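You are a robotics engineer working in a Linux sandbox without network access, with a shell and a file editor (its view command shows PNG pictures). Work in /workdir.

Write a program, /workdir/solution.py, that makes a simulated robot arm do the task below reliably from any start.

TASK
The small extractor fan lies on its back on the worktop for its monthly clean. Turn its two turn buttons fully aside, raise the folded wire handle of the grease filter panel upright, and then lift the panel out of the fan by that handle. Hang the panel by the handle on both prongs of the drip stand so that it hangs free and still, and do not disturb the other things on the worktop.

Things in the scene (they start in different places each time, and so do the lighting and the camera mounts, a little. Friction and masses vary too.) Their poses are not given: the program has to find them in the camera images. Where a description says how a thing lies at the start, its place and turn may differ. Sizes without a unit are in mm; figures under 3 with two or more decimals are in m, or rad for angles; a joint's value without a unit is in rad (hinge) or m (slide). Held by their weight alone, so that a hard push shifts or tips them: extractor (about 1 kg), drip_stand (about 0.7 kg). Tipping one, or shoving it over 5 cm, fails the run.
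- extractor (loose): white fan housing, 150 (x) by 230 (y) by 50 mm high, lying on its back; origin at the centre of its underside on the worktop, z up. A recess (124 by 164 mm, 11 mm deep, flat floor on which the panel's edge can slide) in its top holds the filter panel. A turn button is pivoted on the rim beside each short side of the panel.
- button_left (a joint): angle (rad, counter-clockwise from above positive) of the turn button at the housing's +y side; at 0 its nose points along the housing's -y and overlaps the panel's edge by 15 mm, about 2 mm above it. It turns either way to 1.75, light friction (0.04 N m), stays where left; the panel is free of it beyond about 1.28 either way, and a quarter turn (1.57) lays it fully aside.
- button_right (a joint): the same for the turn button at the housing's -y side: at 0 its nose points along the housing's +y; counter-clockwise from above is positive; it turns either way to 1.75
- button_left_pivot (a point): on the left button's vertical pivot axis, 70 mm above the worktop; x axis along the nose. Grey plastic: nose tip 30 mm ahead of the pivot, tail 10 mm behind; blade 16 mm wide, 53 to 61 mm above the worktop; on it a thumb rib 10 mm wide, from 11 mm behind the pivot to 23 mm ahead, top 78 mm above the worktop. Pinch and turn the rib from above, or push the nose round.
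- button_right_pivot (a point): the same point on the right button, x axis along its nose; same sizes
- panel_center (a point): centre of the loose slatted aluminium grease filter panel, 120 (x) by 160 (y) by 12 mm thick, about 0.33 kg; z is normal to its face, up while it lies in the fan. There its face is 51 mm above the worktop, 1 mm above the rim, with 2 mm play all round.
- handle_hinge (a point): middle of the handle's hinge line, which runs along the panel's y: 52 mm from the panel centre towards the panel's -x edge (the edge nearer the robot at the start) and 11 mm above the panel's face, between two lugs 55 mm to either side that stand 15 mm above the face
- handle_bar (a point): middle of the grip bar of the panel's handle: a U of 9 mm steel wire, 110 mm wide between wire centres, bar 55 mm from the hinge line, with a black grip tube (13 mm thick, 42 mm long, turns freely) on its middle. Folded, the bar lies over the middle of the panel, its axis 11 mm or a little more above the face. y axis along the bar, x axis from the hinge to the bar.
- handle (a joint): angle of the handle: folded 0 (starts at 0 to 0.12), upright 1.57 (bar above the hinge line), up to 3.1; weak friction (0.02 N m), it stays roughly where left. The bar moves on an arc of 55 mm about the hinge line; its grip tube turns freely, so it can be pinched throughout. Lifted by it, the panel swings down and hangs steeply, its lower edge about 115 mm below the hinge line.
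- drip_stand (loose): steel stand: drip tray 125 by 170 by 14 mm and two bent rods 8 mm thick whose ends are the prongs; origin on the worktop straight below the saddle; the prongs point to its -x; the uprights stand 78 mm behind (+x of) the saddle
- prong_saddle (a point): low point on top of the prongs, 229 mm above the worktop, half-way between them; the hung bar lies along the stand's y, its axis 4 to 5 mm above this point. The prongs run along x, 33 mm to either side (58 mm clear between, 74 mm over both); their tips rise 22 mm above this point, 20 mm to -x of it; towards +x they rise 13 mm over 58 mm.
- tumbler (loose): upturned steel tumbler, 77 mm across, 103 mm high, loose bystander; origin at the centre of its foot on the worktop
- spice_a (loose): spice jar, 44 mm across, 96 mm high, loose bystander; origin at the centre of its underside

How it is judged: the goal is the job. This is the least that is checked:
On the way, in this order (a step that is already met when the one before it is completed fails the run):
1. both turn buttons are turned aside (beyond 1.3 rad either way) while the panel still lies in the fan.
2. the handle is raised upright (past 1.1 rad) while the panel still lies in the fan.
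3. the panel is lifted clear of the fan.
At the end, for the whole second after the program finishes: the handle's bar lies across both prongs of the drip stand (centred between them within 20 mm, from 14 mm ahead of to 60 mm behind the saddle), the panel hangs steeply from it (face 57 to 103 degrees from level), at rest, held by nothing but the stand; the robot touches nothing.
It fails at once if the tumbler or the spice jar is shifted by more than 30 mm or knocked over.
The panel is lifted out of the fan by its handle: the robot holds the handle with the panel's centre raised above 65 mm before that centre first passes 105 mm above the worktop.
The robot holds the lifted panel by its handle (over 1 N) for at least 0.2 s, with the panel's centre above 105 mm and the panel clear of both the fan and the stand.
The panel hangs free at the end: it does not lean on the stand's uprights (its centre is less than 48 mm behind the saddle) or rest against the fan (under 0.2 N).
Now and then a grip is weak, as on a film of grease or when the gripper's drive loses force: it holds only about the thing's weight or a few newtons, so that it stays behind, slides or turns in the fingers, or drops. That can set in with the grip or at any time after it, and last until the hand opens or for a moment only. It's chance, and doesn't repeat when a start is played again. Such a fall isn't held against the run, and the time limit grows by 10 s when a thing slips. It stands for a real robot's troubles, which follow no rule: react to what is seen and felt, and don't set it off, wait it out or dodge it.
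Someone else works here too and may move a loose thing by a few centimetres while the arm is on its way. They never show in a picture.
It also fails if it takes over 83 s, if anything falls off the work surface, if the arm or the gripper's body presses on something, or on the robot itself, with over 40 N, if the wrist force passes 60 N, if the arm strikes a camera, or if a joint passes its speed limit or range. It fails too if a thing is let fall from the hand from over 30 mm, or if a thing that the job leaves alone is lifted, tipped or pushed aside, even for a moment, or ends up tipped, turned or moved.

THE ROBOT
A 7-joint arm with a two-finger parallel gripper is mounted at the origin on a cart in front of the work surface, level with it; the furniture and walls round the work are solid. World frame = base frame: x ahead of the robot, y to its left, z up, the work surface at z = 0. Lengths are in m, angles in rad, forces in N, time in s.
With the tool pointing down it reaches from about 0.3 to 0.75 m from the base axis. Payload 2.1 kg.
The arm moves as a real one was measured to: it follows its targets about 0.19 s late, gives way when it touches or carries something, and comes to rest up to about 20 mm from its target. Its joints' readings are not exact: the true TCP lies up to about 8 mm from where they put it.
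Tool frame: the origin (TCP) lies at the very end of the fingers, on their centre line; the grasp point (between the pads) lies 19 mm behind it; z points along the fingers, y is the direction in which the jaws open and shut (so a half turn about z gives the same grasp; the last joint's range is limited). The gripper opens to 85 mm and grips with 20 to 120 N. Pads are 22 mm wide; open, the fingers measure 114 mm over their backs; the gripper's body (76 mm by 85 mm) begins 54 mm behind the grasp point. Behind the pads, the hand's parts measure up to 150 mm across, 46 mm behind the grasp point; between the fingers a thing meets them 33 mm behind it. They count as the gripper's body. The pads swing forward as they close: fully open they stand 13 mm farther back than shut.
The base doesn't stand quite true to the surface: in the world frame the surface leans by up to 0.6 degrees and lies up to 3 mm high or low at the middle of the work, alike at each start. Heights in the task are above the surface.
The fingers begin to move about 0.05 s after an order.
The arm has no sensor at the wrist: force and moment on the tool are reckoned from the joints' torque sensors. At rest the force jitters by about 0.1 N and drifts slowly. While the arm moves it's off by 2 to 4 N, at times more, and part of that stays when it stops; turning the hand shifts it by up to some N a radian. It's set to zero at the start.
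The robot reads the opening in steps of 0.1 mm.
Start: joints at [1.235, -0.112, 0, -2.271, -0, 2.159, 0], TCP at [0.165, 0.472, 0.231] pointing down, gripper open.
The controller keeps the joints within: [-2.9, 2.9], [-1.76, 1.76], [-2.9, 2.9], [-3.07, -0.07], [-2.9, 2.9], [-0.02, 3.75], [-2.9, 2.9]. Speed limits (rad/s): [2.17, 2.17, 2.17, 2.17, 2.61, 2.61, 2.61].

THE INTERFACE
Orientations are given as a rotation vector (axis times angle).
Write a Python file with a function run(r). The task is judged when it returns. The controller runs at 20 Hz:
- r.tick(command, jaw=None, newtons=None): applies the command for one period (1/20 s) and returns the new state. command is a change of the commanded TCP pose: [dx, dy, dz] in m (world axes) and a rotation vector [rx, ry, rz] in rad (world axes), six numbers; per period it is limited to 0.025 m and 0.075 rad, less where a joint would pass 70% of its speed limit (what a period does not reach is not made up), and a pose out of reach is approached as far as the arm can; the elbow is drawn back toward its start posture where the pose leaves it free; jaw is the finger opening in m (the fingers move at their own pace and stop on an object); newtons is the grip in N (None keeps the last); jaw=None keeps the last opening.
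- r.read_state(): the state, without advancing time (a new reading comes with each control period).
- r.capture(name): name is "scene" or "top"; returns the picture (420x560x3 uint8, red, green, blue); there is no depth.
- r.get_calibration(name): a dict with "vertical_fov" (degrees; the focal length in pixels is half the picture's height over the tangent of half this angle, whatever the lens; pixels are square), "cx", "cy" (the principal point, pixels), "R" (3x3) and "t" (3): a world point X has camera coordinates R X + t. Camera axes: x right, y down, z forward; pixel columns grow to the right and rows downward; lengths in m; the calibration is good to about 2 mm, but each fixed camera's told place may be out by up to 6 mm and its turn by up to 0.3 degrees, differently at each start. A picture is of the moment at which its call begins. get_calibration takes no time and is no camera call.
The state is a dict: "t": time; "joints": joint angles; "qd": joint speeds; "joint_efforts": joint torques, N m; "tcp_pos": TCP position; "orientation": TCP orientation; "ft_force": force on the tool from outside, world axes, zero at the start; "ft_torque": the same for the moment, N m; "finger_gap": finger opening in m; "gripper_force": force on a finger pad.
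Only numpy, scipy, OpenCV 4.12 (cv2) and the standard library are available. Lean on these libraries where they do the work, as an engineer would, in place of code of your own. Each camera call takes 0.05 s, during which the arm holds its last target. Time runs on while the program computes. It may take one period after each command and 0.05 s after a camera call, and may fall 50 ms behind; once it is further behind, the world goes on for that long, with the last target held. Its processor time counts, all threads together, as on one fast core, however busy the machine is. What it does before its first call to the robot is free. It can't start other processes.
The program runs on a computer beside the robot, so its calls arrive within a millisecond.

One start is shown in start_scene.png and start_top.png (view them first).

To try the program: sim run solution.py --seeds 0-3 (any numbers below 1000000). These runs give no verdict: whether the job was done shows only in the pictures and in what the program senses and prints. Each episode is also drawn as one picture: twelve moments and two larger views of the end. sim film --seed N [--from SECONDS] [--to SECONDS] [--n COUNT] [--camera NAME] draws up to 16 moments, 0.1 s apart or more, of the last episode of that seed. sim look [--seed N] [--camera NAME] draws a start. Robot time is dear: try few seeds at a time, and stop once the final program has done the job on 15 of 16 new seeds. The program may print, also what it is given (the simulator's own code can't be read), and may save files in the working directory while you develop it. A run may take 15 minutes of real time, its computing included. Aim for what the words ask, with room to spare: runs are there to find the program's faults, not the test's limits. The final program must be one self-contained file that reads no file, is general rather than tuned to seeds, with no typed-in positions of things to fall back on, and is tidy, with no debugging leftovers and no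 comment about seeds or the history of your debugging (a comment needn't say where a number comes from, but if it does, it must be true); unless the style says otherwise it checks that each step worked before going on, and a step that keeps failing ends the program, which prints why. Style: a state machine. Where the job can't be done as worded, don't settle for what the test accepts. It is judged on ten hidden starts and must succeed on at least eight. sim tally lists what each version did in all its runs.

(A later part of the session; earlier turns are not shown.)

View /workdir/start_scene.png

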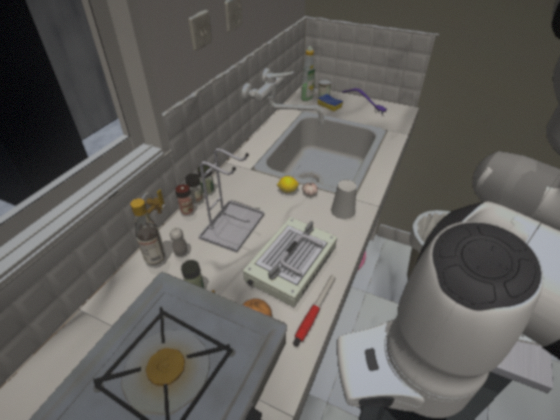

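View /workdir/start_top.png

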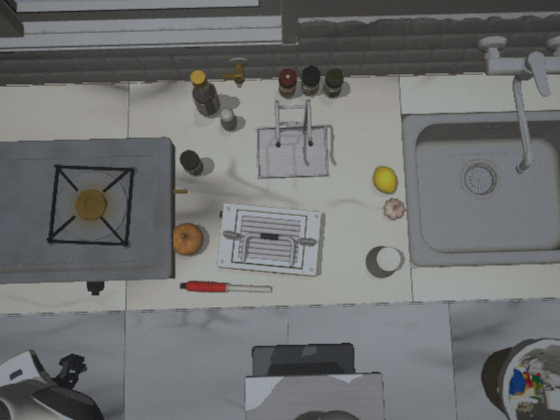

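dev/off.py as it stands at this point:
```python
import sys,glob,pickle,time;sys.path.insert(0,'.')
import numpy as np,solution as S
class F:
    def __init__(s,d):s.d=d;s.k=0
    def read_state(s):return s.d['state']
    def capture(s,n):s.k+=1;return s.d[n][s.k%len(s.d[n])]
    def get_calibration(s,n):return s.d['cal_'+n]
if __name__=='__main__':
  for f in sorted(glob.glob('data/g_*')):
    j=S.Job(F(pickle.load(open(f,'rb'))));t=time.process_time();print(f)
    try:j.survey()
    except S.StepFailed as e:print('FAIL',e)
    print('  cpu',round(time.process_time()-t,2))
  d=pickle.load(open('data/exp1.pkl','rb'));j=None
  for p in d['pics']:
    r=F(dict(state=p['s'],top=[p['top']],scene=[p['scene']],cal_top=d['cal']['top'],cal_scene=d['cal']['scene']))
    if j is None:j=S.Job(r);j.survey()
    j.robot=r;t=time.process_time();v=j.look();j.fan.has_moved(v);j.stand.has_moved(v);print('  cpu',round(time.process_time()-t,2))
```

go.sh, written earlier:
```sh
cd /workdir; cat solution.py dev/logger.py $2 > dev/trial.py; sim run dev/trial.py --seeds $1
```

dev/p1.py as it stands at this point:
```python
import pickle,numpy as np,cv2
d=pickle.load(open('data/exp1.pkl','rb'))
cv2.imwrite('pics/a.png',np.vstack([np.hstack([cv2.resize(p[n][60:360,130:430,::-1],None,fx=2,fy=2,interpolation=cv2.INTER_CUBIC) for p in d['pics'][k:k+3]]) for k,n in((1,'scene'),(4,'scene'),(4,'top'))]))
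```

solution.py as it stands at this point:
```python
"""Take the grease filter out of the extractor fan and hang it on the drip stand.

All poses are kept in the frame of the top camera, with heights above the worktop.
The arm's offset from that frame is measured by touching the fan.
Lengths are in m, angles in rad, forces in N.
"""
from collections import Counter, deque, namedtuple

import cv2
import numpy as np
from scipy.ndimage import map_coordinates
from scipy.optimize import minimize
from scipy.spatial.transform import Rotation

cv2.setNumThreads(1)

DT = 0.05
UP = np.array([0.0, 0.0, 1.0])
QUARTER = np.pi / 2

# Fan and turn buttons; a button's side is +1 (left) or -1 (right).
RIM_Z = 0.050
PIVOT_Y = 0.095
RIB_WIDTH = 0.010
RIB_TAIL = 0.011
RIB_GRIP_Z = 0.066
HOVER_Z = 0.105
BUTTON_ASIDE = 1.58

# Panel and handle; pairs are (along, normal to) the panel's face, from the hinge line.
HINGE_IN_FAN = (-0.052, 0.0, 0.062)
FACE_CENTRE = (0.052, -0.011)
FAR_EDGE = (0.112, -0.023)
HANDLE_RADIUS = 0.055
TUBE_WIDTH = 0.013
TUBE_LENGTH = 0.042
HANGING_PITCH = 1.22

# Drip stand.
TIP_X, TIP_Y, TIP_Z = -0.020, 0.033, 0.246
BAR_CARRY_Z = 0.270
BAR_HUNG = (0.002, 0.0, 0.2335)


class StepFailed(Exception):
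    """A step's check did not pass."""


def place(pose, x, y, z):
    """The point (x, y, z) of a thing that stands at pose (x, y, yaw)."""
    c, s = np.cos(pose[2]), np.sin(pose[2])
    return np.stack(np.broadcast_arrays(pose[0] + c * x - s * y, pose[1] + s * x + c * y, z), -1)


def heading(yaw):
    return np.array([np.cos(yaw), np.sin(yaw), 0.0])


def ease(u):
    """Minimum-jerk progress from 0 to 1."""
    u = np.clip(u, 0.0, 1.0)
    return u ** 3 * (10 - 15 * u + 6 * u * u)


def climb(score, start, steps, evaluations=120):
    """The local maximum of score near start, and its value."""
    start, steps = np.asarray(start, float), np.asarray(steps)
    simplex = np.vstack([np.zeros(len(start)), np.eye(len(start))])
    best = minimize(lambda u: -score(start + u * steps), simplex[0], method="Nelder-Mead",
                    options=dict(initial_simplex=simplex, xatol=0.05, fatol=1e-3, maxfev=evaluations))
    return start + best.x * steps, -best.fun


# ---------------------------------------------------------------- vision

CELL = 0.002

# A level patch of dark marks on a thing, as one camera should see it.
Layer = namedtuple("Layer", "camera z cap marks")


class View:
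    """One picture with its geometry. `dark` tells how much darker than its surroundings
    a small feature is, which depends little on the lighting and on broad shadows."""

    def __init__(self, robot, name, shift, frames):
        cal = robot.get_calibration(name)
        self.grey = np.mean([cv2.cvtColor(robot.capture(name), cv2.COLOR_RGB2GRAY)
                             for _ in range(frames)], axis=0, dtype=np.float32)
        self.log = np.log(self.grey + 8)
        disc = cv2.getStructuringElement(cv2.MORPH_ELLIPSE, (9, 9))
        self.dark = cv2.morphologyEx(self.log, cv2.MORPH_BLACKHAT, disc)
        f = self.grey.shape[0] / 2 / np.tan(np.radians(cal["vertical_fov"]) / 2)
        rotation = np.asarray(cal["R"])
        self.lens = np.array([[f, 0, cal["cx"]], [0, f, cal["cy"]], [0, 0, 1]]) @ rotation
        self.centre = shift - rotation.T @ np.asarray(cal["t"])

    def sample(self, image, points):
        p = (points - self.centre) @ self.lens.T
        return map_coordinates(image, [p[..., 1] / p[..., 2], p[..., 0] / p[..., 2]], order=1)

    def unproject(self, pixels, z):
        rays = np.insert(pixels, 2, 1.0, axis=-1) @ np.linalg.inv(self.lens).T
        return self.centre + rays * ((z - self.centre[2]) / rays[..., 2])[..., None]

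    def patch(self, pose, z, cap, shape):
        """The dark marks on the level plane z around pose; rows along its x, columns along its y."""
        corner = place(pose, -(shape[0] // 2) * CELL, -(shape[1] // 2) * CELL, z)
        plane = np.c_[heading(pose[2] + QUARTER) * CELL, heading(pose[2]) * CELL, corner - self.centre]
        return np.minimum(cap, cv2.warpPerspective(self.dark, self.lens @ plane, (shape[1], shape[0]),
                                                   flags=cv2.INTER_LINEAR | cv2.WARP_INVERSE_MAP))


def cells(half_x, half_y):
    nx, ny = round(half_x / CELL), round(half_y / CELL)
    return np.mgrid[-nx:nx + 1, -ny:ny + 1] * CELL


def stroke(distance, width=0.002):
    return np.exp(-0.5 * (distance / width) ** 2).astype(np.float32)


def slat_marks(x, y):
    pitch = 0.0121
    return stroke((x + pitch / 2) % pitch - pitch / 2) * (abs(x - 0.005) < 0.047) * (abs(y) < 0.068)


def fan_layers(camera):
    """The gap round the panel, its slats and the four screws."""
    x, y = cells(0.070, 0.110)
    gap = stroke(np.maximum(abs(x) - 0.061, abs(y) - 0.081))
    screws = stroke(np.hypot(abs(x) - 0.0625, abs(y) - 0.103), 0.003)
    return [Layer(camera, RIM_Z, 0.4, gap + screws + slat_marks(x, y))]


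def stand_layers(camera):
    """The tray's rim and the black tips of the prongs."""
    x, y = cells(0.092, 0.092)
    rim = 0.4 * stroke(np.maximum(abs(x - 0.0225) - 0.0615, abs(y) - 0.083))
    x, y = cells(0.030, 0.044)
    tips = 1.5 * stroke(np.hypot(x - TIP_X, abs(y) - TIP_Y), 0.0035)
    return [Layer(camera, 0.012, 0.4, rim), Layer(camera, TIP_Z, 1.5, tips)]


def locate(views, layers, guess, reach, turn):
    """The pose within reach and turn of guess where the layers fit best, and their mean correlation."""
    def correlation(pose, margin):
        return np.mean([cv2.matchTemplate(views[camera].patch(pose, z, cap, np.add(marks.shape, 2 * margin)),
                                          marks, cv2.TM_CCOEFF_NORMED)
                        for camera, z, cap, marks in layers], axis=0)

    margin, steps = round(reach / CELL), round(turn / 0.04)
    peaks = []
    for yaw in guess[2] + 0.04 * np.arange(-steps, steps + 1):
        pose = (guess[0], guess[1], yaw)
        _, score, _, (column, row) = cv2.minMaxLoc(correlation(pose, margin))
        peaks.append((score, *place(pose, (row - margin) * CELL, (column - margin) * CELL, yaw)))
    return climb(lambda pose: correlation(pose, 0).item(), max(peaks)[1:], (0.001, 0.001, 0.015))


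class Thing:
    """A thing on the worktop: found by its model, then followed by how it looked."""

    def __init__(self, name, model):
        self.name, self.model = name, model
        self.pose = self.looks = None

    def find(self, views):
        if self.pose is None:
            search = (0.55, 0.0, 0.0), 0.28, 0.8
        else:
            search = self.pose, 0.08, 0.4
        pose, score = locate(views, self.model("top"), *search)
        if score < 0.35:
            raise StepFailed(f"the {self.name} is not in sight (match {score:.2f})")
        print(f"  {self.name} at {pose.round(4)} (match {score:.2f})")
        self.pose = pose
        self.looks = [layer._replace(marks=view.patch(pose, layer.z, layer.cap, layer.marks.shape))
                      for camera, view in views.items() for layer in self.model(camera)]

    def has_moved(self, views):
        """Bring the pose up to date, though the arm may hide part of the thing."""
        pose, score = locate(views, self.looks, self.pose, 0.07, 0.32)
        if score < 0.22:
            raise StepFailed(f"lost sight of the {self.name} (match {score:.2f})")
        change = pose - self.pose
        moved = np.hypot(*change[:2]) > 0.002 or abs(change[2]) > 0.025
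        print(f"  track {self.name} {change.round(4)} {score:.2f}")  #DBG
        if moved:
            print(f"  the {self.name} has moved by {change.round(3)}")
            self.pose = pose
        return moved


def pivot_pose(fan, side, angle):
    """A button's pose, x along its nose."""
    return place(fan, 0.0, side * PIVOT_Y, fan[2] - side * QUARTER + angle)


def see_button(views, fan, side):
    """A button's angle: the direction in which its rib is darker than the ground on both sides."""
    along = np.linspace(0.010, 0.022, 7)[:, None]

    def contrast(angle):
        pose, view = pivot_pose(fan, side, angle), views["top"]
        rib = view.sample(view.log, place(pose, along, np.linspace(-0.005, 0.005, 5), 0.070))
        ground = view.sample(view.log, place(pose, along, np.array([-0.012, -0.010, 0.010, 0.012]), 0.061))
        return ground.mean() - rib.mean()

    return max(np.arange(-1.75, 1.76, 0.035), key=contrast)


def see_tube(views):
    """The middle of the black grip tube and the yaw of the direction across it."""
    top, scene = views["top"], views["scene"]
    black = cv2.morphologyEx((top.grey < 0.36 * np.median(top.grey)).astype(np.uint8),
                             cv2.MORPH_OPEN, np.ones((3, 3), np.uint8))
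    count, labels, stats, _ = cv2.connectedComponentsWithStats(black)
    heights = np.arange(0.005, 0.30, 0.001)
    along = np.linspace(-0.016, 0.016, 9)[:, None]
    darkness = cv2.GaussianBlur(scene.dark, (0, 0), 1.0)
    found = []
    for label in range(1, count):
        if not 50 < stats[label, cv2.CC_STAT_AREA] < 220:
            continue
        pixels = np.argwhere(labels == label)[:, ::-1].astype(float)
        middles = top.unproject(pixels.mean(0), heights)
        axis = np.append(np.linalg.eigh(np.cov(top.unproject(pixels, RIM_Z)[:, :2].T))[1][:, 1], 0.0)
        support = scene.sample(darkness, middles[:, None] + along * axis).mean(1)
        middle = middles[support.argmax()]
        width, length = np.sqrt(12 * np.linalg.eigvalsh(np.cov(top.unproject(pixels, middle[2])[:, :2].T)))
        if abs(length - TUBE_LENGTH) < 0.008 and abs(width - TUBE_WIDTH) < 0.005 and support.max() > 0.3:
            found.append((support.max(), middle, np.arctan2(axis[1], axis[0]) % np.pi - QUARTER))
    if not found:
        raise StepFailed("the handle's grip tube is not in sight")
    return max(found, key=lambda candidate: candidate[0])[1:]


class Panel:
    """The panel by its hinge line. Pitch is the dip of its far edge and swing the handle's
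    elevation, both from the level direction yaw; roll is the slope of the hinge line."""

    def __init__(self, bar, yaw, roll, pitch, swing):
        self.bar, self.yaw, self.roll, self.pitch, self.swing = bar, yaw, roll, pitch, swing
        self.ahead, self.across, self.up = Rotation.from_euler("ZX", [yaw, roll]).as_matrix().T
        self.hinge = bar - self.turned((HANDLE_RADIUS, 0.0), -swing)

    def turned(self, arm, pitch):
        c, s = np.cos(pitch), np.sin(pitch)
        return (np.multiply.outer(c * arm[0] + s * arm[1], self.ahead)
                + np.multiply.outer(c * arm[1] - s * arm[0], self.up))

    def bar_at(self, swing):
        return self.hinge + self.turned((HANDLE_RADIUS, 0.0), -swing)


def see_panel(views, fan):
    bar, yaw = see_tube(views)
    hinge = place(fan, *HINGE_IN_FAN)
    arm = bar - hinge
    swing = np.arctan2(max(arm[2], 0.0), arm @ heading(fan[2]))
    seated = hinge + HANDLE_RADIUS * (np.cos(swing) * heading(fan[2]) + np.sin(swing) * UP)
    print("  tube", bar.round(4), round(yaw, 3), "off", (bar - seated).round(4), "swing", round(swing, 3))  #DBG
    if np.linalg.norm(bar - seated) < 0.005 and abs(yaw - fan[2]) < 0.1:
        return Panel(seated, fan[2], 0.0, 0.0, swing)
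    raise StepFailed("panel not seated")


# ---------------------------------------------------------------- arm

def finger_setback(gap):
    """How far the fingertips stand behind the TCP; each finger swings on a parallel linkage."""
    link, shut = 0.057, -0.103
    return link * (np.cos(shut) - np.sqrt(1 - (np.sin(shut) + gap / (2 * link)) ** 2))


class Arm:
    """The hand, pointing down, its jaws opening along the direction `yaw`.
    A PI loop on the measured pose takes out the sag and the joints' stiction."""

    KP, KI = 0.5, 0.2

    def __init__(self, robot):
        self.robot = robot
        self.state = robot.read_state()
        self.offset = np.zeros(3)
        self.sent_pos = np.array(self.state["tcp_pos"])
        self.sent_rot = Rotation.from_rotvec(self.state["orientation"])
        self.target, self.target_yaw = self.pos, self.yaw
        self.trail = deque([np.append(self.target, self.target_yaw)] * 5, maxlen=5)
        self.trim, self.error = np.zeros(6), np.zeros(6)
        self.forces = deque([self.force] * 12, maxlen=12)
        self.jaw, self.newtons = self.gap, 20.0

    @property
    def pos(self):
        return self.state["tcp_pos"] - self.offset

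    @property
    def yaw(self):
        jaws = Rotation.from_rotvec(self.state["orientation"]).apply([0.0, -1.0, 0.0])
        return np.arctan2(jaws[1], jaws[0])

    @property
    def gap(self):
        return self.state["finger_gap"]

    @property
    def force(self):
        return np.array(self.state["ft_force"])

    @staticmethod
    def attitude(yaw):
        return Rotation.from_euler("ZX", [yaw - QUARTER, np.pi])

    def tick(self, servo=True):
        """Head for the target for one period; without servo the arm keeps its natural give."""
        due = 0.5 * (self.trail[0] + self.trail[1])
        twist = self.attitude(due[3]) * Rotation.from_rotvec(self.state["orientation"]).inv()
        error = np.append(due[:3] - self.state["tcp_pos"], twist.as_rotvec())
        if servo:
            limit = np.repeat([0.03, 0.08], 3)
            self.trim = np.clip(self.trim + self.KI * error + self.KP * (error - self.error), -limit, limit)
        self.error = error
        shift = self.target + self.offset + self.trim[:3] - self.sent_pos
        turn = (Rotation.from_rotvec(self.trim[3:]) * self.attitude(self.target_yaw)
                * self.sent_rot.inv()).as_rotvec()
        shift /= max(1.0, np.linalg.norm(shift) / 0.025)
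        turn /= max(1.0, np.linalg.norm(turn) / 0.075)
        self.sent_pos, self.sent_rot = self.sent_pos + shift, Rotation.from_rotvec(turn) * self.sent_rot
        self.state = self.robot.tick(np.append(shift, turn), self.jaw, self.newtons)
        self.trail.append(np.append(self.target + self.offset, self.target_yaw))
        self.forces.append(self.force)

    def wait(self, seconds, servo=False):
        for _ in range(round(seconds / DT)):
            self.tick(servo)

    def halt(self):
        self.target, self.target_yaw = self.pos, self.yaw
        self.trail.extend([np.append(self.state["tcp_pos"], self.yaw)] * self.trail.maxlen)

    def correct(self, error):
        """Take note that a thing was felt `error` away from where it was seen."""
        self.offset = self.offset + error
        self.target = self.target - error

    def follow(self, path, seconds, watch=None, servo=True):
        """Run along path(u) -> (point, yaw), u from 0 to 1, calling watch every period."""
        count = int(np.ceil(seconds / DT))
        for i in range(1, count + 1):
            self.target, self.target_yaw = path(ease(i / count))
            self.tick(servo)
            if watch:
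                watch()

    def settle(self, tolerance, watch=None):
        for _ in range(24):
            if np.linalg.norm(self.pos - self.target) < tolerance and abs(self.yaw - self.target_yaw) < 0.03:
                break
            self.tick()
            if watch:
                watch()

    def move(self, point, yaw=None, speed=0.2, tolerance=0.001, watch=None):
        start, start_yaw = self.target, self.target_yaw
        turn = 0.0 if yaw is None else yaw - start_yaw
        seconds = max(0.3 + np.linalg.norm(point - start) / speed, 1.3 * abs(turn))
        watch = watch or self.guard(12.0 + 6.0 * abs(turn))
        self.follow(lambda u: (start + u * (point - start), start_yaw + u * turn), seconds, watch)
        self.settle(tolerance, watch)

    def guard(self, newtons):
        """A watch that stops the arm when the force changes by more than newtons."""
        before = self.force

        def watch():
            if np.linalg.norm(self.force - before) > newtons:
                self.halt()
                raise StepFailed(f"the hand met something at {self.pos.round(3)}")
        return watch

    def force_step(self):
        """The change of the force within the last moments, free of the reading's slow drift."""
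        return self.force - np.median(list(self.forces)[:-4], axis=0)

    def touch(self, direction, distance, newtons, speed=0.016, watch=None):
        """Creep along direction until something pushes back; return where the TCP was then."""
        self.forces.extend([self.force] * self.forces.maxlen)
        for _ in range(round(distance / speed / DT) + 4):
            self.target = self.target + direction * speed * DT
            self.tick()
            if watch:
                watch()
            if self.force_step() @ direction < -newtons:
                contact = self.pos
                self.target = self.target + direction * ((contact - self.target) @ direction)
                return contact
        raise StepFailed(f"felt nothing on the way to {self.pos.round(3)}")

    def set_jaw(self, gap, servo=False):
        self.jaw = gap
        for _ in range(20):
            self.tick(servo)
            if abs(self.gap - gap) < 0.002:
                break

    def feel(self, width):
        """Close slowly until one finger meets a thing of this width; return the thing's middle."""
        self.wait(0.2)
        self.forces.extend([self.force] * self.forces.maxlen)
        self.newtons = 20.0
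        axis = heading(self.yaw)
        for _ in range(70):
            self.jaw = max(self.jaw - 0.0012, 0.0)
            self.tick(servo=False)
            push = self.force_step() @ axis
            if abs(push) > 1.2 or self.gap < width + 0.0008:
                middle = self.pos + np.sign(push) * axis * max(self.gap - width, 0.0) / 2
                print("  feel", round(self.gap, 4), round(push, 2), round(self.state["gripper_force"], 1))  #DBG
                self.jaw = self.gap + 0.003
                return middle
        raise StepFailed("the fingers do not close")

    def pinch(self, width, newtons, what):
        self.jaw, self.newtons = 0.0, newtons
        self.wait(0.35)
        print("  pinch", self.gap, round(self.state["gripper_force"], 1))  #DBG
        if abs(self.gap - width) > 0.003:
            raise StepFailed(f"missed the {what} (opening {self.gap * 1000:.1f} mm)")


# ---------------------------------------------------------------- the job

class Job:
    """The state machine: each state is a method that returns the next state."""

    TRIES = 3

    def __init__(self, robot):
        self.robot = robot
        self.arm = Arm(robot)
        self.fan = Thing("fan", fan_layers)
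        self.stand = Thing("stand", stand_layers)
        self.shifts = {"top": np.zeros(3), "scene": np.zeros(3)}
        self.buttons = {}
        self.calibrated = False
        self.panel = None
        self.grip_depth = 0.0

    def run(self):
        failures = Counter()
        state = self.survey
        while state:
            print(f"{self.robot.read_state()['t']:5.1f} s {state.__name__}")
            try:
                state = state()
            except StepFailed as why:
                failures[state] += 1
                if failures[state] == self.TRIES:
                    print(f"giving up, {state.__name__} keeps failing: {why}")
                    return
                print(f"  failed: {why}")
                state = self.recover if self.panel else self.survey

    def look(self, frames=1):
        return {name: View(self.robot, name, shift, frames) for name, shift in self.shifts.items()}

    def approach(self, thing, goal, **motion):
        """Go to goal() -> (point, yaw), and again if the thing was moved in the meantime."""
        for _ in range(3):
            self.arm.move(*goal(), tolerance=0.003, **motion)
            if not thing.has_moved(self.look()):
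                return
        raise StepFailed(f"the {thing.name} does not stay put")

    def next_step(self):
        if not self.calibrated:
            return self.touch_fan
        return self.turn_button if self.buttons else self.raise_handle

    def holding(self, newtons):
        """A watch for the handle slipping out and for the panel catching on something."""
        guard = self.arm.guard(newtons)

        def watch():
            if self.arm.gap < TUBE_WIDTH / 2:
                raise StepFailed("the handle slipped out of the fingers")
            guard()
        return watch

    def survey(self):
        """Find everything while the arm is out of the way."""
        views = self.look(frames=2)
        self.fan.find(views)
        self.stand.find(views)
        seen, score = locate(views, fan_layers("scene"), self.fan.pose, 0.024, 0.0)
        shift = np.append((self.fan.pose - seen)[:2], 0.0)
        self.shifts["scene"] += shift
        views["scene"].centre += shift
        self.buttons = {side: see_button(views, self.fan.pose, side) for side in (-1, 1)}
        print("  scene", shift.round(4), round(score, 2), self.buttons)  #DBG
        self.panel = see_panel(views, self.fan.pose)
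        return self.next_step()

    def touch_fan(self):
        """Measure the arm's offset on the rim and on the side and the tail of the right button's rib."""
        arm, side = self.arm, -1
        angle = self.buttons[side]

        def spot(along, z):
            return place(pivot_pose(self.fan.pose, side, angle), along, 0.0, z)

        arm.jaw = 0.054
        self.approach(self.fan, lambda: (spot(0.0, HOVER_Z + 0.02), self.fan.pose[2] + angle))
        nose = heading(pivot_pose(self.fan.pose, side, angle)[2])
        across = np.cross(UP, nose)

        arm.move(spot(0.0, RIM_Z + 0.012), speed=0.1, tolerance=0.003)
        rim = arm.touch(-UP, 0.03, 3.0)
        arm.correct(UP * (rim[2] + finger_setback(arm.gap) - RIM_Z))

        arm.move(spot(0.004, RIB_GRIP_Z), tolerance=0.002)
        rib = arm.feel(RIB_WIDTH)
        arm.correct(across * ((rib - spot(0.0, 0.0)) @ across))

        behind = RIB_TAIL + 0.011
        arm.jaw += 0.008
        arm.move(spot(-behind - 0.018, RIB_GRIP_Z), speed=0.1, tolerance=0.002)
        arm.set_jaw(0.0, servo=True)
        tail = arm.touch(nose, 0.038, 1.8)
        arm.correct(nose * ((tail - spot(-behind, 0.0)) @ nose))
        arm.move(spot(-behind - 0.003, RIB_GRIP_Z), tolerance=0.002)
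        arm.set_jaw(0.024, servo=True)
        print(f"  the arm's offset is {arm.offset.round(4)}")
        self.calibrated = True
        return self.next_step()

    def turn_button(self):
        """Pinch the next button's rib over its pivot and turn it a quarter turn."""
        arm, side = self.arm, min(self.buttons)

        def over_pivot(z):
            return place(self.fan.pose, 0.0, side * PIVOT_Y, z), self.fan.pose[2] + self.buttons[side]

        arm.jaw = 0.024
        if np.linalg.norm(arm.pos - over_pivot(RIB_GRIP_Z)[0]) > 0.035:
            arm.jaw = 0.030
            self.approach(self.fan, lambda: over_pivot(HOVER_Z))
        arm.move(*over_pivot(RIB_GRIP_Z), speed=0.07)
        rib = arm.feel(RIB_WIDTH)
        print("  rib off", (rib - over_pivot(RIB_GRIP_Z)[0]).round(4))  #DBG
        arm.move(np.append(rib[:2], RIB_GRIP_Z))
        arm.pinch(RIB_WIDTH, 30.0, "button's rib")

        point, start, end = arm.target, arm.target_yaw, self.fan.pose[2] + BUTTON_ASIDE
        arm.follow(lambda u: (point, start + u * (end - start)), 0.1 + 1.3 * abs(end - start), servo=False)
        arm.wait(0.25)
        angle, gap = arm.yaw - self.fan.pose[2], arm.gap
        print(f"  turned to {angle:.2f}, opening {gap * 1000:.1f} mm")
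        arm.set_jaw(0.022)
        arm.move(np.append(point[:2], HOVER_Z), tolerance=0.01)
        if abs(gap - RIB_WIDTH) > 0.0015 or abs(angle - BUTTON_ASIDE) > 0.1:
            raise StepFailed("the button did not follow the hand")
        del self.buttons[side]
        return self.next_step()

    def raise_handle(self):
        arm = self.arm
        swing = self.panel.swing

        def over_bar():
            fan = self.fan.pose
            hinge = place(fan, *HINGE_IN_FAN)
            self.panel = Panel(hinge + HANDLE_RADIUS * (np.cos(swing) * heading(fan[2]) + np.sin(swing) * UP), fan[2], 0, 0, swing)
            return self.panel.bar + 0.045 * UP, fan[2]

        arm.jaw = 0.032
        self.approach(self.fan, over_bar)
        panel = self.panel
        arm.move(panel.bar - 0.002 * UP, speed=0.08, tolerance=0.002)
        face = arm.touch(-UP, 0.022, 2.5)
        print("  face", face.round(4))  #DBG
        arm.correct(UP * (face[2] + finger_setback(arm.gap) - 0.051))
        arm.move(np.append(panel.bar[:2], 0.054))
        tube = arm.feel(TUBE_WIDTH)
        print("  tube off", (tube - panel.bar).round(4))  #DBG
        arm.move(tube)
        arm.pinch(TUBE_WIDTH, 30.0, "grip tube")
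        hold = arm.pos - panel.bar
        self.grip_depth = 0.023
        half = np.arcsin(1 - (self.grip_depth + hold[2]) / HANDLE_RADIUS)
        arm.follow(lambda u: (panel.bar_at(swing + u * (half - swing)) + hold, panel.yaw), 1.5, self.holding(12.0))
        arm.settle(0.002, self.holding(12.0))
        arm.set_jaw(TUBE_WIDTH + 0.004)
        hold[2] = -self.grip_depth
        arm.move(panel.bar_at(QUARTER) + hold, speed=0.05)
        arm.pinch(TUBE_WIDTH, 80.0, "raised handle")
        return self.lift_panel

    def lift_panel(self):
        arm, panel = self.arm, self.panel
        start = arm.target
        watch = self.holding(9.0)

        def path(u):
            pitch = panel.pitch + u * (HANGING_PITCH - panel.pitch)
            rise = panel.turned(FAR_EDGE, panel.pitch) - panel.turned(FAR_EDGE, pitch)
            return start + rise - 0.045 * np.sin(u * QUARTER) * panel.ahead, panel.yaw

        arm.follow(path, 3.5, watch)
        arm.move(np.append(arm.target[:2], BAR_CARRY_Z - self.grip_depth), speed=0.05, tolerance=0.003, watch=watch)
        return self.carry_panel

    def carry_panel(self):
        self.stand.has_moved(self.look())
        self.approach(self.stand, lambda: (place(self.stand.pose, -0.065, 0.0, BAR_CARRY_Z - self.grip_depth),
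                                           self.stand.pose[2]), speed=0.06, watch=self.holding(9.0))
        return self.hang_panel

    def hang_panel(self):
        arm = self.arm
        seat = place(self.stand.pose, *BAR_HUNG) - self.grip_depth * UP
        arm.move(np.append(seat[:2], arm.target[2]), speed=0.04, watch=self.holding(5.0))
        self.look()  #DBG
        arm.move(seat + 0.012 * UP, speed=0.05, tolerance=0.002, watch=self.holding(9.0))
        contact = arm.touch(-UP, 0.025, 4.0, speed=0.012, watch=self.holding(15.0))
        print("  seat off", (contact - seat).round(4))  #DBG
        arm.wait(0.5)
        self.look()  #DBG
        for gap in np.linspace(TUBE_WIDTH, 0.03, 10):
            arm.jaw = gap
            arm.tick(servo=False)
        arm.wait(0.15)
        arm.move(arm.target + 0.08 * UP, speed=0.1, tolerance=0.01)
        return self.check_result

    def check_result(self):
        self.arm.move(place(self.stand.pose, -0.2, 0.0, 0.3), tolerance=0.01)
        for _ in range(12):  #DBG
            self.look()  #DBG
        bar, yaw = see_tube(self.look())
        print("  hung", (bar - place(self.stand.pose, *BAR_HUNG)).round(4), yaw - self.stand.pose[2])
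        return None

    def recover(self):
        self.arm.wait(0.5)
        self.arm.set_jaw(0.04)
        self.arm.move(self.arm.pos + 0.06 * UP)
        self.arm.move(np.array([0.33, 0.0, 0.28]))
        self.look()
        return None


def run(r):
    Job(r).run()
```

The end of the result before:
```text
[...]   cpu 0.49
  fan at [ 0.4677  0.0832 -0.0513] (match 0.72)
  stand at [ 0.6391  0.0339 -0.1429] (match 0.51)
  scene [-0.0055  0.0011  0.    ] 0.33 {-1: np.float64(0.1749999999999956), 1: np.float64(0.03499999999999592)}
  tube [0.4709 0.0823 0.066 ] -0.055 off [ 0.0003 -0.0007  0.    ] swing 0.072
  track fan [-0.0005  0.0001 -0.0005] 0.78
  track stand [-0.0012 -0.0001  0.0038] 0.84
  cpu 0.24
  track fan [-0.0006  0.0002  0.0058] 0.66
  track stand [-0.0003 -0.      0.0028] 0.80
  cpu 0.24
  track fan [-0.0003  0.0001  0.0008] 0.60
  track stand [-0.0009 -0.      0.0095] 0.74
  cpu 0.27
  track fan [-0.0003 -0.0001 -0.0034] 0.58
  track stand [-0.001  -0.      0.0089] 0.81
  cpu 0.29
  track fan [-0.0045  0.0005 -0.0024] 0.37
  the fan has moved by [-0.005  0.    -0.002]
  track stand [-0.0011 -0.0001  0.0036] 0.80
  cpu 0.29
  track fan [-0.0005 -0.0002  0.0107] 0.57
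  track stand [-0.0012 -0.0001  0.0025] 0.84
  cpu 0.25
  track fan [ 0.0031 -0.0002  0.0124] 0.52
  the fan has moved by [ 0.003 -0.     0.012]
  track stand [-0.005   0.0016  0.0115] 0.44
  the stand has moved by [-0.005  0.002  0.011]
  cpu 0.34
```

```bash
cd /workdir; cat > dev/v2.py <<'E'
from off import *
import cv2
rows=[]
for f in sorted(glob.glob('data/g_*')):
    j=S.Job(F(pickle.load(open(f,'rb'))));v=j.look(2);j.fan.find(v);r=[]
    S.CELL=.00085
    for n in('top','scene'):
        a=v[n].patch(j.fan.pose,.05,.4,(221,331))/.4*255
        d=v[n].dark;v[n].dark=v[n].grey;b=v[n].patch(j.fan.pose,.066,255,(221,331))*1.2;v[n].dark=d
        r+=[b] if n=='top' else [255-a]
    S.CELL=.002
    rows.append(np.hstack([x[::-1,::-1] for x in r]))
cv2.imwrite('pics/a.png',np.vstack([np.hstack(rows[i:i+3]) for i in range(0,12,3)]).clip(0,255).astype(np.uint8))
E
python3 dev/v2.py >/dev/null
```

View /workdir/pics/a.png

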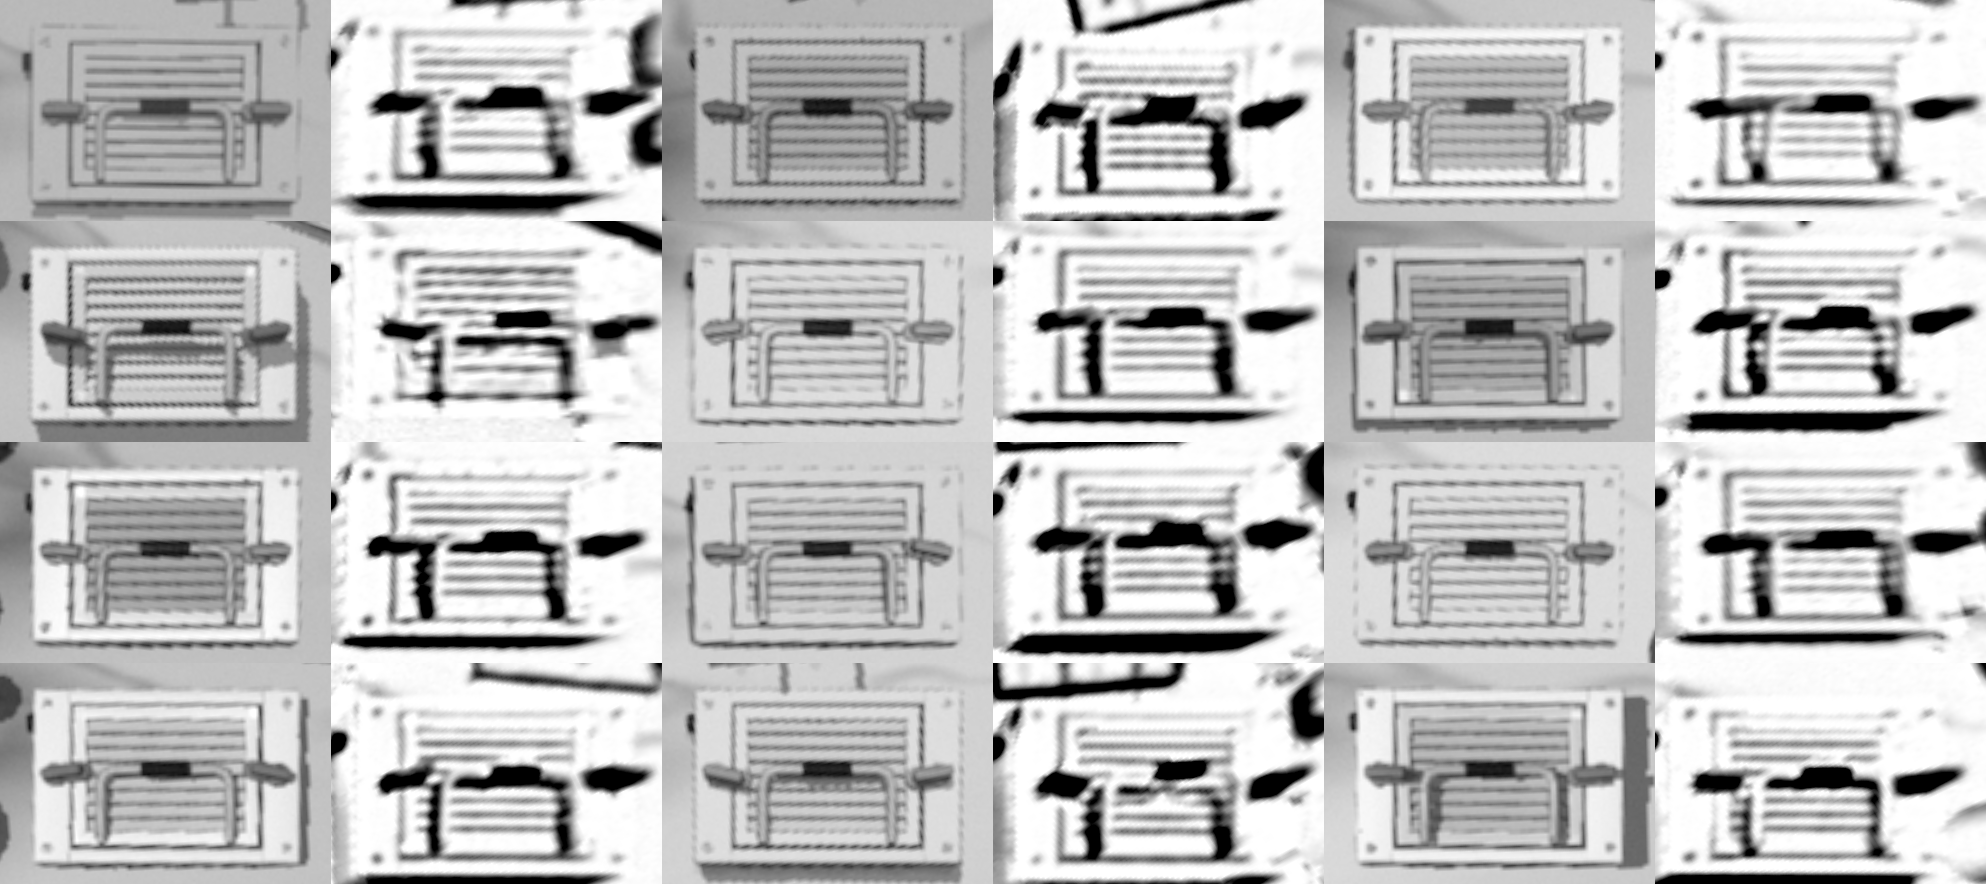

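```bash
cd /workdir; cat > dev/ed.py <<'E'
def edit(pairs=(),blocks=()):
    s=open('/workdir/solution.py').read()
    for a,b,new in blocks:
        i=s.index(a);j=s.index(b,i);s=s[:i]+new+s[j:]
    for a,b in pairs:
        assert s.count(a)==1,(s.count(a),a);s=s.replace(a,b)
    open('/workdir/solution.py','w').write(s)
E
cat > /tmp/e.py <<'E'
import sys;sys.path.insert(0,'dev')
from ed import edit
edit(blocks=[
('def cells(','def stroke(',''),
('def fan_layers(','def pivot_pose(','''def fan_marks(x, y):
    """The gap round the panel, the four screws and the panel's slats."""
    return (stroke(np.maximum(abs(x) - 0.061, abs(y) - 0.081))
            + stroke(np.hypot(abs(x) - SCREW_X, abs(y) - SCREW_Y), 0.003) + slat_marks(x, y))


def tray_marks(x, y):
    return stroke(np.maximum(abs(x - 0.0225) - 0.0615, abs(y) - 0.083))


def tip_marks(x, y):
    return stroke(np.hypot(x - TIP_X, abs(y) - TIP_Y), 0.0035)


def draw(marks, middle, half_x, half_y, cap=0.4, camera="top"):
    nx, ny = round(half_x / CELL), round(half_y / CELL)
    x, y = np.mgrid[-nx:nx + 1, -ny:ny + 1] * CELL
    return Patch(camera, middle, cap, marks(middle[0] + x, middle[1] + y))


CORNERS = [(1, 1), (1, -1), (-1, 1), (-1, -1)]
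FAN_MODEL = [draw(fan_marks, (0.0, 0.0, RIM_Z), 0.070, 0.110)]
FAN_PARTS = [draw(fan_marks, (0.042 * i, 0.068 * j, RIM_Z), 0.030, 0.044) for i, j in CORNERS]
SCREWS = [draw(fan_marks, (SCREW_X * i, SCREW_Y * j, RIM_Z), 0.010, 0.010, camera="scene") for i, j in CORNERS]
TIPS = draw(tip_marks, (TIP_X, 0.0, TIP_Z), 0.014, 0.046, cap=1.5)
STAND_MODEL = [TIPS, draw(tray_marks, (0.022, 0.0, TRAY_Z), 0.070, 0.092)]
STAND_PARTS = [TIPS] + [draw(tray_marks, (0.022 + 0.036 * i, 0.048 * j, TRAY_Z), 0.036, 0.046) for i, j in CORNERS]


def locate(views, patches, guess, reach, turn):
    """The pose within reach and turn of guess where the patches fit best, and their r.m.s. correlation."""
    def fit(pose, margin):
        maps = [cv2.matchTemplate(views[patch.camera].rectify(patch, pose, margin), patch.marks,
                                  cv2.TM_CCOEFF_NORMED) for patch in patches]
        return np.sqrt(np.mean(np.maximum(maps, 0.0) ** 2, axis=0))

    margin, steps = round(reach / CELL), round(turn / 0.05)
    peaks = []
    for yaw in guess[2] + 0.05 * np.arange(-steps, steps + 1):
        pose = (guess[0], guess[1], yaw)
        _, score, _, (column, row) = cv2.minMaxLoc(fit(pose, margin))
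        peaks.append((score, *place(pose, (row - margin) * CELL, (column - margin) * CELL, yaw)))
    return climb(lambda pose: fit(pose, 0).item(), max(peaks)[1:], (0.001, 0.001, 0.015))


class Thing:
    """A thing on the worktop: found by its model, then followed by how its parts looked in both cameras."""

    def __init__(self, name, model, parts):
        self.name, self.model, self.parts = name, model, parts
        self.pose = self.looks = None

    def find(self, views):
        pose, score = locate(views, self.model, WORKSPACE_CENTRE, WORKSPACE_REACH, 0.8)
        if score < 0.4:
            raise StepFailed(f"the {self.name} is not in sight (match {score:.2f})")
        print(f"  {self.name} at {pose.round(3)} (match {score:.2f})")
        self.pose = pose

    def memorise(self, views):
        self.looks = [part._replace(camera=camera, marks=view.rectify(part, self.pose))
                      for camera, view in views.items() for part in self.parts]

    def has_moved(self, views):
        """Bring the pose up to date, though the arm may hide part of the thing."""
        pose, score = locate(views, self.looks, self.pose, 0.07, 0.3)
        if score < 0.35:
            raise StepFailed(f"lost sight of the {self.name} (match {score:.2f})")
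        change = pose - self.pose
        moved = np.hypot(*change[:2]) > 0.002 or abs(change[2]) > 0.025
        print(f"  track {self.name} {change.round(4)} {score:.2f}")  #DBG
        if moved:
            print(f"  the {self.name} has moved by {change.round(3)}")
            self.pose = pose
        return moved


'''),
('    def patch(self','def stroke(','''    def rectify(self, patch, pose, margin=0):
        """The dark marks where patch would be on a thing at pose, with margin cells all round."""
        rows, columns = np.add(patch.marks.shape, 2 * margin)
        x, y, z = patch.middle
        corner = place(pose, x - rows // 2 * CELL, y - columns // 2 * CELL, z)
        plane = np.c_[heading(pose[2] + QUARTER) * CELL, heading(pose[2]) * CELL, corner - self.centre]
        return np.minimum(patch.cap, cv2.warpPerspective(self.dark, self.lens @ plane, (columns, rows),
                                                         flags=cv2.INTER_LINEAR | cv2.WARP_INVERSE_MAP))


'''),
('def see_button(','def see_tube(','''def see_button(views, fan, side):
    """A button's angle: the direction along which the edges of its rib and blade line up."""
    along, across = np.mgrid[-0.004:0.0241:0.001, -0.009:0.0091:0.001]

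    def sharpness(angle):
        strip = views["top"].sample(views["top"].log, place(pivot_pose(fan, side, angle), along, across, 0.072))
        return np.sum(np.tanh(np.diff(strip, axis=1) / 0.05).mean(0) ** 2)

    return max(np.linspace(-1.75, 1.75, 101), key=sharpness)


'''),
],pairs=[
('Layer = namedtuple("Layer", "camera z cap marks")','Patch = namedtuple("Patch", "camera middle cap marks")'),
('CELL = 0.002\n','CELL = 0.002\nWORKSPACE_CENTRE, WORKSPACE_REACH = (0.55, 0.0, 0.0), 0.30\n'),
('PIVOT_Y = 0.095\n','SCREW_X, SCREW_Y = 0.0625, 0.103\nPIVOT_Y = 0.095\n'),
('BAR_CARRY_Z = 0.270\n','TRAY_Z = 0.012\nBAR_CARRY_Z = 0.270\n'),
('fan_layers("scene"), self.fan.pose, 0.024','SCREWS, self.fan.pose, 0.03'),
('Thing("fan", fan_layers)','Thing("fan", FAN_MODEL, FAN_PARTS)'),
('Thing("stand", stand_layers)','Thing("stand", STAND_MODEL, STAND_PARTS)'),
('        views["scene"].centre += shift\n','        views["scene"].centre += shift\n        self.fan.memorise(views)\n        self.stand.memorise(views)\n'),
])
E
python3 /tmp/e.py; OMP_NUM_THREADS=1 python3 dev/off.py | sed 's/np.float64//g'
```

```text
data/g_0.03468.pkl
  fan at [ 0.537 -0.014  0.04 ] (match 0.77)
  stand at [ 0.692 -0.102  0.121] (match 0.69)
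  scene [-0.0049 -0.0025  0.    ] 0.87 {-1: (2.220446049250313e-16), 1: (2.220446049250313e-16)}
FAIL the handle's grip tube is not in sight
  cpu 0.56
data/g_0.03874.pkl
  fan at [ 0.521  0.082 -0.312] (match 0.74)
  stand at [ 0.664 -0.001 -0.059] (match 0.69)
  scene [ 0.0074 -0.0039  0.    ] 0.88 {-1: (2.220446049250313e-16), 1: (-0.10499999999999976)}
  tube [0.524  0.0816 0.063 ] -0.323 off [0.0001 0.0004 0.    ] swing 0.018
  cpu 0.48
data/g_0.05027.pkl
  fan at [0.497 0.045 0.167] (match 0.67)
  stand at [ 0.668 -0.011 -0.045] (match 0.69)
  scene [ 0.0003 -0.0025  0.    ] 0.92 {-1: (0.1050000000000002), 1: (0.03500000000000014)}
FAIL the handle's grip tube is not in sight
  cpu 0.47
data/g_0.05337.pkl
  fan at [0.514 0.034 0.327] (match 0.73)
  stand at [ 0.691 -0.078 -0.054] (match 0.70)
  scene [-0.0034 -0.0009  0.    ] 0.84 {-1: (0.17500000000000027), 1: (-0.20999999999999996)}
  tube [0.5161 0.0352 0.07  ] 0.351 off [0.     0.0009 0.    ] swing 0.145
  cpu 0.54
data/g_0.06002.pkl
  fan at [0.48  0.073 0.078] (match 0.78)
  stand at [ 0.67   0.052 -0.111] (match 0.74)
  scene [-0.0073 -0.0012  0.    ] 0.9 {-1: (-0.03499999999999992), 1: (0.14000000000000012)}
  tube [0.483  0.0745 0.063 ] 0.07 off [0.0004 0.0007 0.    ] swing 0.018
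  cpu 0.68
data/g_0.06124.pkl
  fan at [ 0.468  0.083 -0.052] (match 0.72)
  stand at [ 0.639  0.033 -0.146] (match 0.63)
  scene [-0.0073  0.001   0.    ] 0.84 {-1: (0.14000000000000012), 1: (0.07000000000000028)}
  tube [0.4713 0.0824 0.062 ] -0.055 off [ 0.0006 -0.0006  0.    ] swing 0.0
  cpu 0.66
data/g_0.06353.pkl
  fan at [0.532 0.1   0.115] (match 0.76)
  stand at [ 0.697 -0.126  0.006] (match 0.66)
  scene [-0.0032 -0.0069  0.    ] 0.94 {-1: (0.03500000000000014), 1: (-0.03499999999999992)}
FAIL the handle's grip tube is not in sight
  cpu 0.66
data/g_0.06381.pkl
  fan at [ 0.535  0.014 -0.098] (match 0.74)
  stand at [ 0.686  0.013 -0.057] (match 0.73)
  scene [-0.0078 -0.0007  0.    ] 0.83 {-1: (-0.20999999999999996), 1: (-0.06999999999999984)}
  tube [0.5388 0.0139 0.061 ] -0.087 off [ 0.001   0.0007 -0.001 ] swing 0.0
  cpu 0.66
data/g_0.06434.pkl
  fan at [0.477 0.006 0.092] (match 0.76)
  stand at [ 0.683 -0.032 -0.004] (match 0.71)
  scene [-0.0068  0.0023  0.    ] 0.83 {-1: (2.220446049250313e-16), 1: (0.03500000000000014)}
  tube [0.481  0.0059 0.062 ] 0.1 off [ 0.0011 -0.0002  0.    ] swing 0.0
  cpu 0.68
data/g_0.06729.pkl
  fan at [ 0.506  0.098 -0.065] (match 0.68)
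  stand at [ 0.648 -0.015 -0.148] (match 0.70)
  scene [0.0103 0.     0.    ] 0.92 {-1: (-0.1399999999999999), 1: (0.14000000000000012)}
  tube [0.5096 0.0976 0.064 ] -0.074 off [ 0.0007 -0.0003  0.    ] swing 0.036
  cpu 0.72
data/g_0.06840.pkl
  fan at [ 0.482 -0.003 -0.216] (match 0.76)
  stand at [ 0.634 -0.012 -0.138] (match 0.65)
  scene [ 0.0112 -0.0024  0.    ] 0.7 {-1: (0.14000000000000012), 1: (-0.20999999999999996)}
  tube [ 0.4845 -0.0031  0.069 ] -0.246 off [0.0004 0.0001 0.    ] swing 0.127
  cpu 0.63
data/g_0.07334.pkl
  fan at [ 0.48   0.04  -0.076] (match 0.68)
  stand at [ 0.683  0.052 -0.119] (match 0.79)
  scene [ 0.0092 -0.0104  0.    ] 0.79 {-1: (0.07000000000000028), 1: (-0.06999999999999984)}
  tube [0.4844 0.0383 0.059 ] -0.083 off [ 0.0011 -0.0016 -0.003 ] swing 0.0
  cpu 0.66
  fan at [ 0.468  0.083 -0.051] (match 0.72)
  stand at [ 0.639  0.033 -0.147] (match 0.63)
  scene [-0.0073  0.0008  0.    ] 0.84 {-1: (0.14000000000000012), 1: (2.220446049250313e-16)}
  tube [0.4713 0.0824 0.062 ] -0.055 off [ 0.0006 -0.0006  0.    ] swing 0.0
  track fan [0. 0. 0.] 1.00
  track stand [0. 0. 0.] 1.00
  cpu 0.39
  track fan [-0.      0.0001  0.0008] 0.83
  track stand [ 0.0001 -0.      0.0001] 0.89
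  cpu 0.38
  track fan [-0.      0.0001  0.0014] 0.77
  track stand [0. 0. 0.] 0.89
  cpu 0.44
  track fan [-0.0001 -0.     -0.0002] 0.74
  track stand [0. 0. 0.] 0.96
  cpu 0.4
  track fan [-0.0003  0.     -0.0017] 0.51
  track stand [0. 0. 0.] 0.98
  cpu 0.32
  track fan [-0.     -0.     -0.0009] 0.74
  track stand [0. 0. 0.] 1.00
  cpu 0.35
  track fan [-0.0001  0.      0.0014] 0.68
  track stand [ 0.0001  0.0001 -0.0007] 0.68
  cpu 0.39
```

```bash
cd /workdir; cat > /tmp/e.py <<'E'
import sys;sys.path.insert(0,'dev')
from ed import edit
edit(blocks=[
('def see_tube(','class Panel','''def tube_contrast(view, middles, axis):
    """How much darker than its surroundings a tube would be at each of the given places."""
    sideways = np.cross(axis, middles[0] - view.centre)
    frame = np.array([axis, sideways / np.linalg.norm(sideways)])
    inside = np.mgrid[-0.018:0.0181:0.003, -0.004:0.0041:0.002].reshape(2, -1).T
    outside = [(a, b) for a in np.linspace(-0.018, 0.018, 7) for b in (-0.011, 0.011)]
    outside += [(a, b) for a in (-0.028, -0.025, 0.025, 0.028) for b in (-0.002, 0.002)]
    light, dark = (view.sample(view.log, middles[:, None] + part @ frame).mean(1) for part in (outside, inside))
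    return light - dark


def see_tube(views):
    """The middle of the black grip tube and the yaw of the direction across it."""
    top = views["top"]
    heights = np.arange(0.005, 0.30, 0.001)
    found = []
    for level in np.arange(0.25, 0.7, 0.06) * np.median(top.grey):
        black = cv2.morphologyEx(np.uint8(top.grey < level), cv2.MORPH_OPEN, np.ones((3, 3), np.uint8))
        _, labels, stats, _ = cv2.connectedComponentsWithStats(black)
        areas = stats[:, cv2.CC_STAT_AREA]
        for label in np.flatnonzero((areas > 60) & (areas < 200)):
            pixels = np.argwhere(labels == label)[:, ::-1].astype(float)
            spread, axes = np.linalg.eigh(np.cov(top.unproject(pixels, RIM_Z)[:, :2].T))
            if not 2.3 ** 2 < spread[1] / spread[0] < 4.5 ** 2:
                continue
            middles, axis = top.unproject(pixels.mean(0), heights), np.append(axes[:, 1], 0.0)
            contrasts = [np.maximum(tube_contrast(view, middles, axis), 0.0) for view in views.values()]
            score = np.sqrt(np.prod(contrasts, axis=0))
            score[np.abs(middles[:, :2] - WORKSPACE_CENTRE[:2]).max(1) > WORKSPACE_REACH] = 0.0
            found.append((score.max(), middles[score.argmax()], np.arctan2(axis[1], axis[0]) % np.pi - QUARTER))
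    score, middle, yaw = max(found, key=lambda candidate: candidate[0], default=(0.0, None, None))
    print("  tube score", round(score, 2), [round(float(f[0]), 2) for f in found if np.linalg.norm(f[1] - middle) > 0.01 and f[0] > 0])  #DBG
    if score < 0.35:
        raise StepFailed("the handle's grip tube is not in sight")
    return middle, yaw


''')])
E
python3 /tmp/e.py; OMP_NUM_THREADS=1 python3 dev/off.py | grep -E "tube|FAIL"; sh dev/go.sh 1
```

```text
  tube score 0.7 [0.06, 0.07, 0.49, 0.25]
  tube [ 0.5396 -0.0141  0.066 ] 0.024 off [-0.0001  0.0002 -0.    ] swing 0.073
  tube score 1.01 [0.13, 0.36, 0.31, 0.43]
  tube [0.5243 0.0812 0.063 ] -0.314 off [ 0.0004 -0.      0.    ] swing 0.018
  tube score 0.72 [0.13, 0.1, 0.19]
  tube [0.5    0.0445 0.069 ] 0.159 off [ 0.0008 -0.0006  0.0001] swing 0.126
  tube score 1.27 [0.09, 0.06, 0.05, 0.09, 0.12, 0.07, 0.21, 0.33, 0.32, 0.42, 0.6, 0.19, 0.44, 0.63]
  tube [0.5167 0.0349 0.07  ] 0.331 off [0.0006 0.0006 0.0001] swing 0.144
  tube score 0.97 [0.02, 0.28, 0.27, 0.07]
  tube [0.4831 0.073  0.063 ] 0.085 off [ 0.0005 -0.0007  0.    ] swing 0.018
  tube score 1.06 [0.42, 0.05, 0.04, 0.06, 0.2, 0.4, 0.57]
  tube [0.4701 0.0827 0.066 ] -0.12 off [-0.0005 -0.0004 -0.    ] swing 0.073
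  tube score 1.04 [0.39, 0.38, 0.18, 0.36, 0.36, 0.15, 0.36]
  tube [0.535  0.1006 0.066 ] 0.121 off [ 0.0003 -0.0002  0.    ] swing 0.072
  tube score 1.1 [0.08, 0.16, 0.09, 0.12, 0.12, 0.17, 0.29, 0.39]
  tube [0.5383 0.0133 0.064 ] -0.089 off [0.0005 0.     0.    ] swing 0.036
  tube score 0.99 [0.08, 0.05, 0.22, 0.47, 0.25]
  tube [0.4801 0.0053 0.065 ] 0.1 off [ 0.0002 -0.0007  0.    ] swing 0.054
  tube score 0.96 [0.19, 0.23, 0.28]
  tube [0.5089 0.0967 0.065 ] -0.068 off [ 0.0001 -0.0012  0.    ] swing 0.054
  tube score 1.21 [0.73, 0.86, 0.23]
  tube [ 0.4842 -0.003   0.07  ] -0.237 off [0.0002 0.0002 0.    ] swing 0.145
  tube score 1.26 [0.05, 0.06, 0.15, 0.05, 0.27, 0.38, 0.19, 0.4, 0.39, 0.36, 0.58, 0.16]
  tube [0.4838 0.0384 0.061 ] -0.07 off [ 0.0006 -0.0016 -0.001 ] swing 0.0
  tube score 1.07 [0.42, 0.36, 0.82, 0.12, 0.03, 0.08, 0.02, 0.06, 0.2, 0.4]
  tube [0.4701 0.0827 0.066 ] -0.115 off [-0.0006 -0.0002 -0.    ] swing 0.074
seed 1: ran (62.79 s, 0.94 s of it while the program computed)
  peaks (forces smoothed over 0.04 s; joint_speed as a share of its limit): {'wrist_N': 9.35, 'joint_speed': 0.68}
  printed:
    tag 0.06124
      0.0 s survey
      fan at [ 0.468  0.083 -0.052] (match 0.72)
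      stand at [ 0.639  0.034 -0.148] (match 0.63)
      scene [-0.0073  0.0009  0.    ] 0.84 {-1: np.float64(0.14000000000000012), 1: np.float64(0.07000000000000028)}
      tube score 1.07 [0.21, 0.03, 0.12, 0.02, 0.11, 0.02, 0.03, 0.06, 0.4, 0.58]
      tube [0.4701 0.0827 0.066 ] -0.12 off [-0.0005 -0.0004 -0.    ] swing 0.073
      0.6 s touch_fan
      track fan [-0.0001  0.0001 -0.0017] 0.73
      feel 0.0301 1.27 0.3
      the arm's offset is [ 0.0099 -0.0095  0.0028]
     14.2 s turn_button
      feel 0.0109 -1.38 0.5
      rib off [-0.0011 -0.0001  0.0005]
      pinch 0.00884 33.9
      turned to 1.55, opening 8.8 mm
     20.1 s turn_button
      track fan [ 0.0006 -0.      0.0081] 0.61
      feel 0.0109 1.28 0.7
      rib off [-0.0002 -0.0011 -0.0007]
      pinch 0.008976 32.8
      turned to 1.56, opening 9.0 mm
     28.8 s raise_handle
      track fan [-0.0012 -0.0006  0.0397] 0.46
      the fan has moved by [-0.001 -0.001  0.04 ]
      track fan [-0.0001 -0.      0.0004] 0.46
      face [0.4672 0.0824 0.0493]
      feel 0.0129 -0.27 3.6
      tube off [ 0.0003  0.0004 -0.014 ]
      pinch 0.011696 30.0
      pinch 0.010608 78.0
     42.1 s lift_panel
     47.2 s carry_panel
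      track stand [0. 0. 0.] 0.96
      track stand [-0.0003  0.0002 -0.0029] 0.57
     49.8 s hang_panel
      seat off [ 0.0018 -0.      0.0033]
     58.4 s check_result
      tube score 1.1 [0.57, 0.27, 0.66, 0.02, 0.04, 0.42, 0.4]
      hung [ 0.0041 -0.0003 -0.0025] -0.025836799600668203
    end 61.3917
seed 1 drawn, picture: /workdir/pics/film_14_1.png
1 run
```

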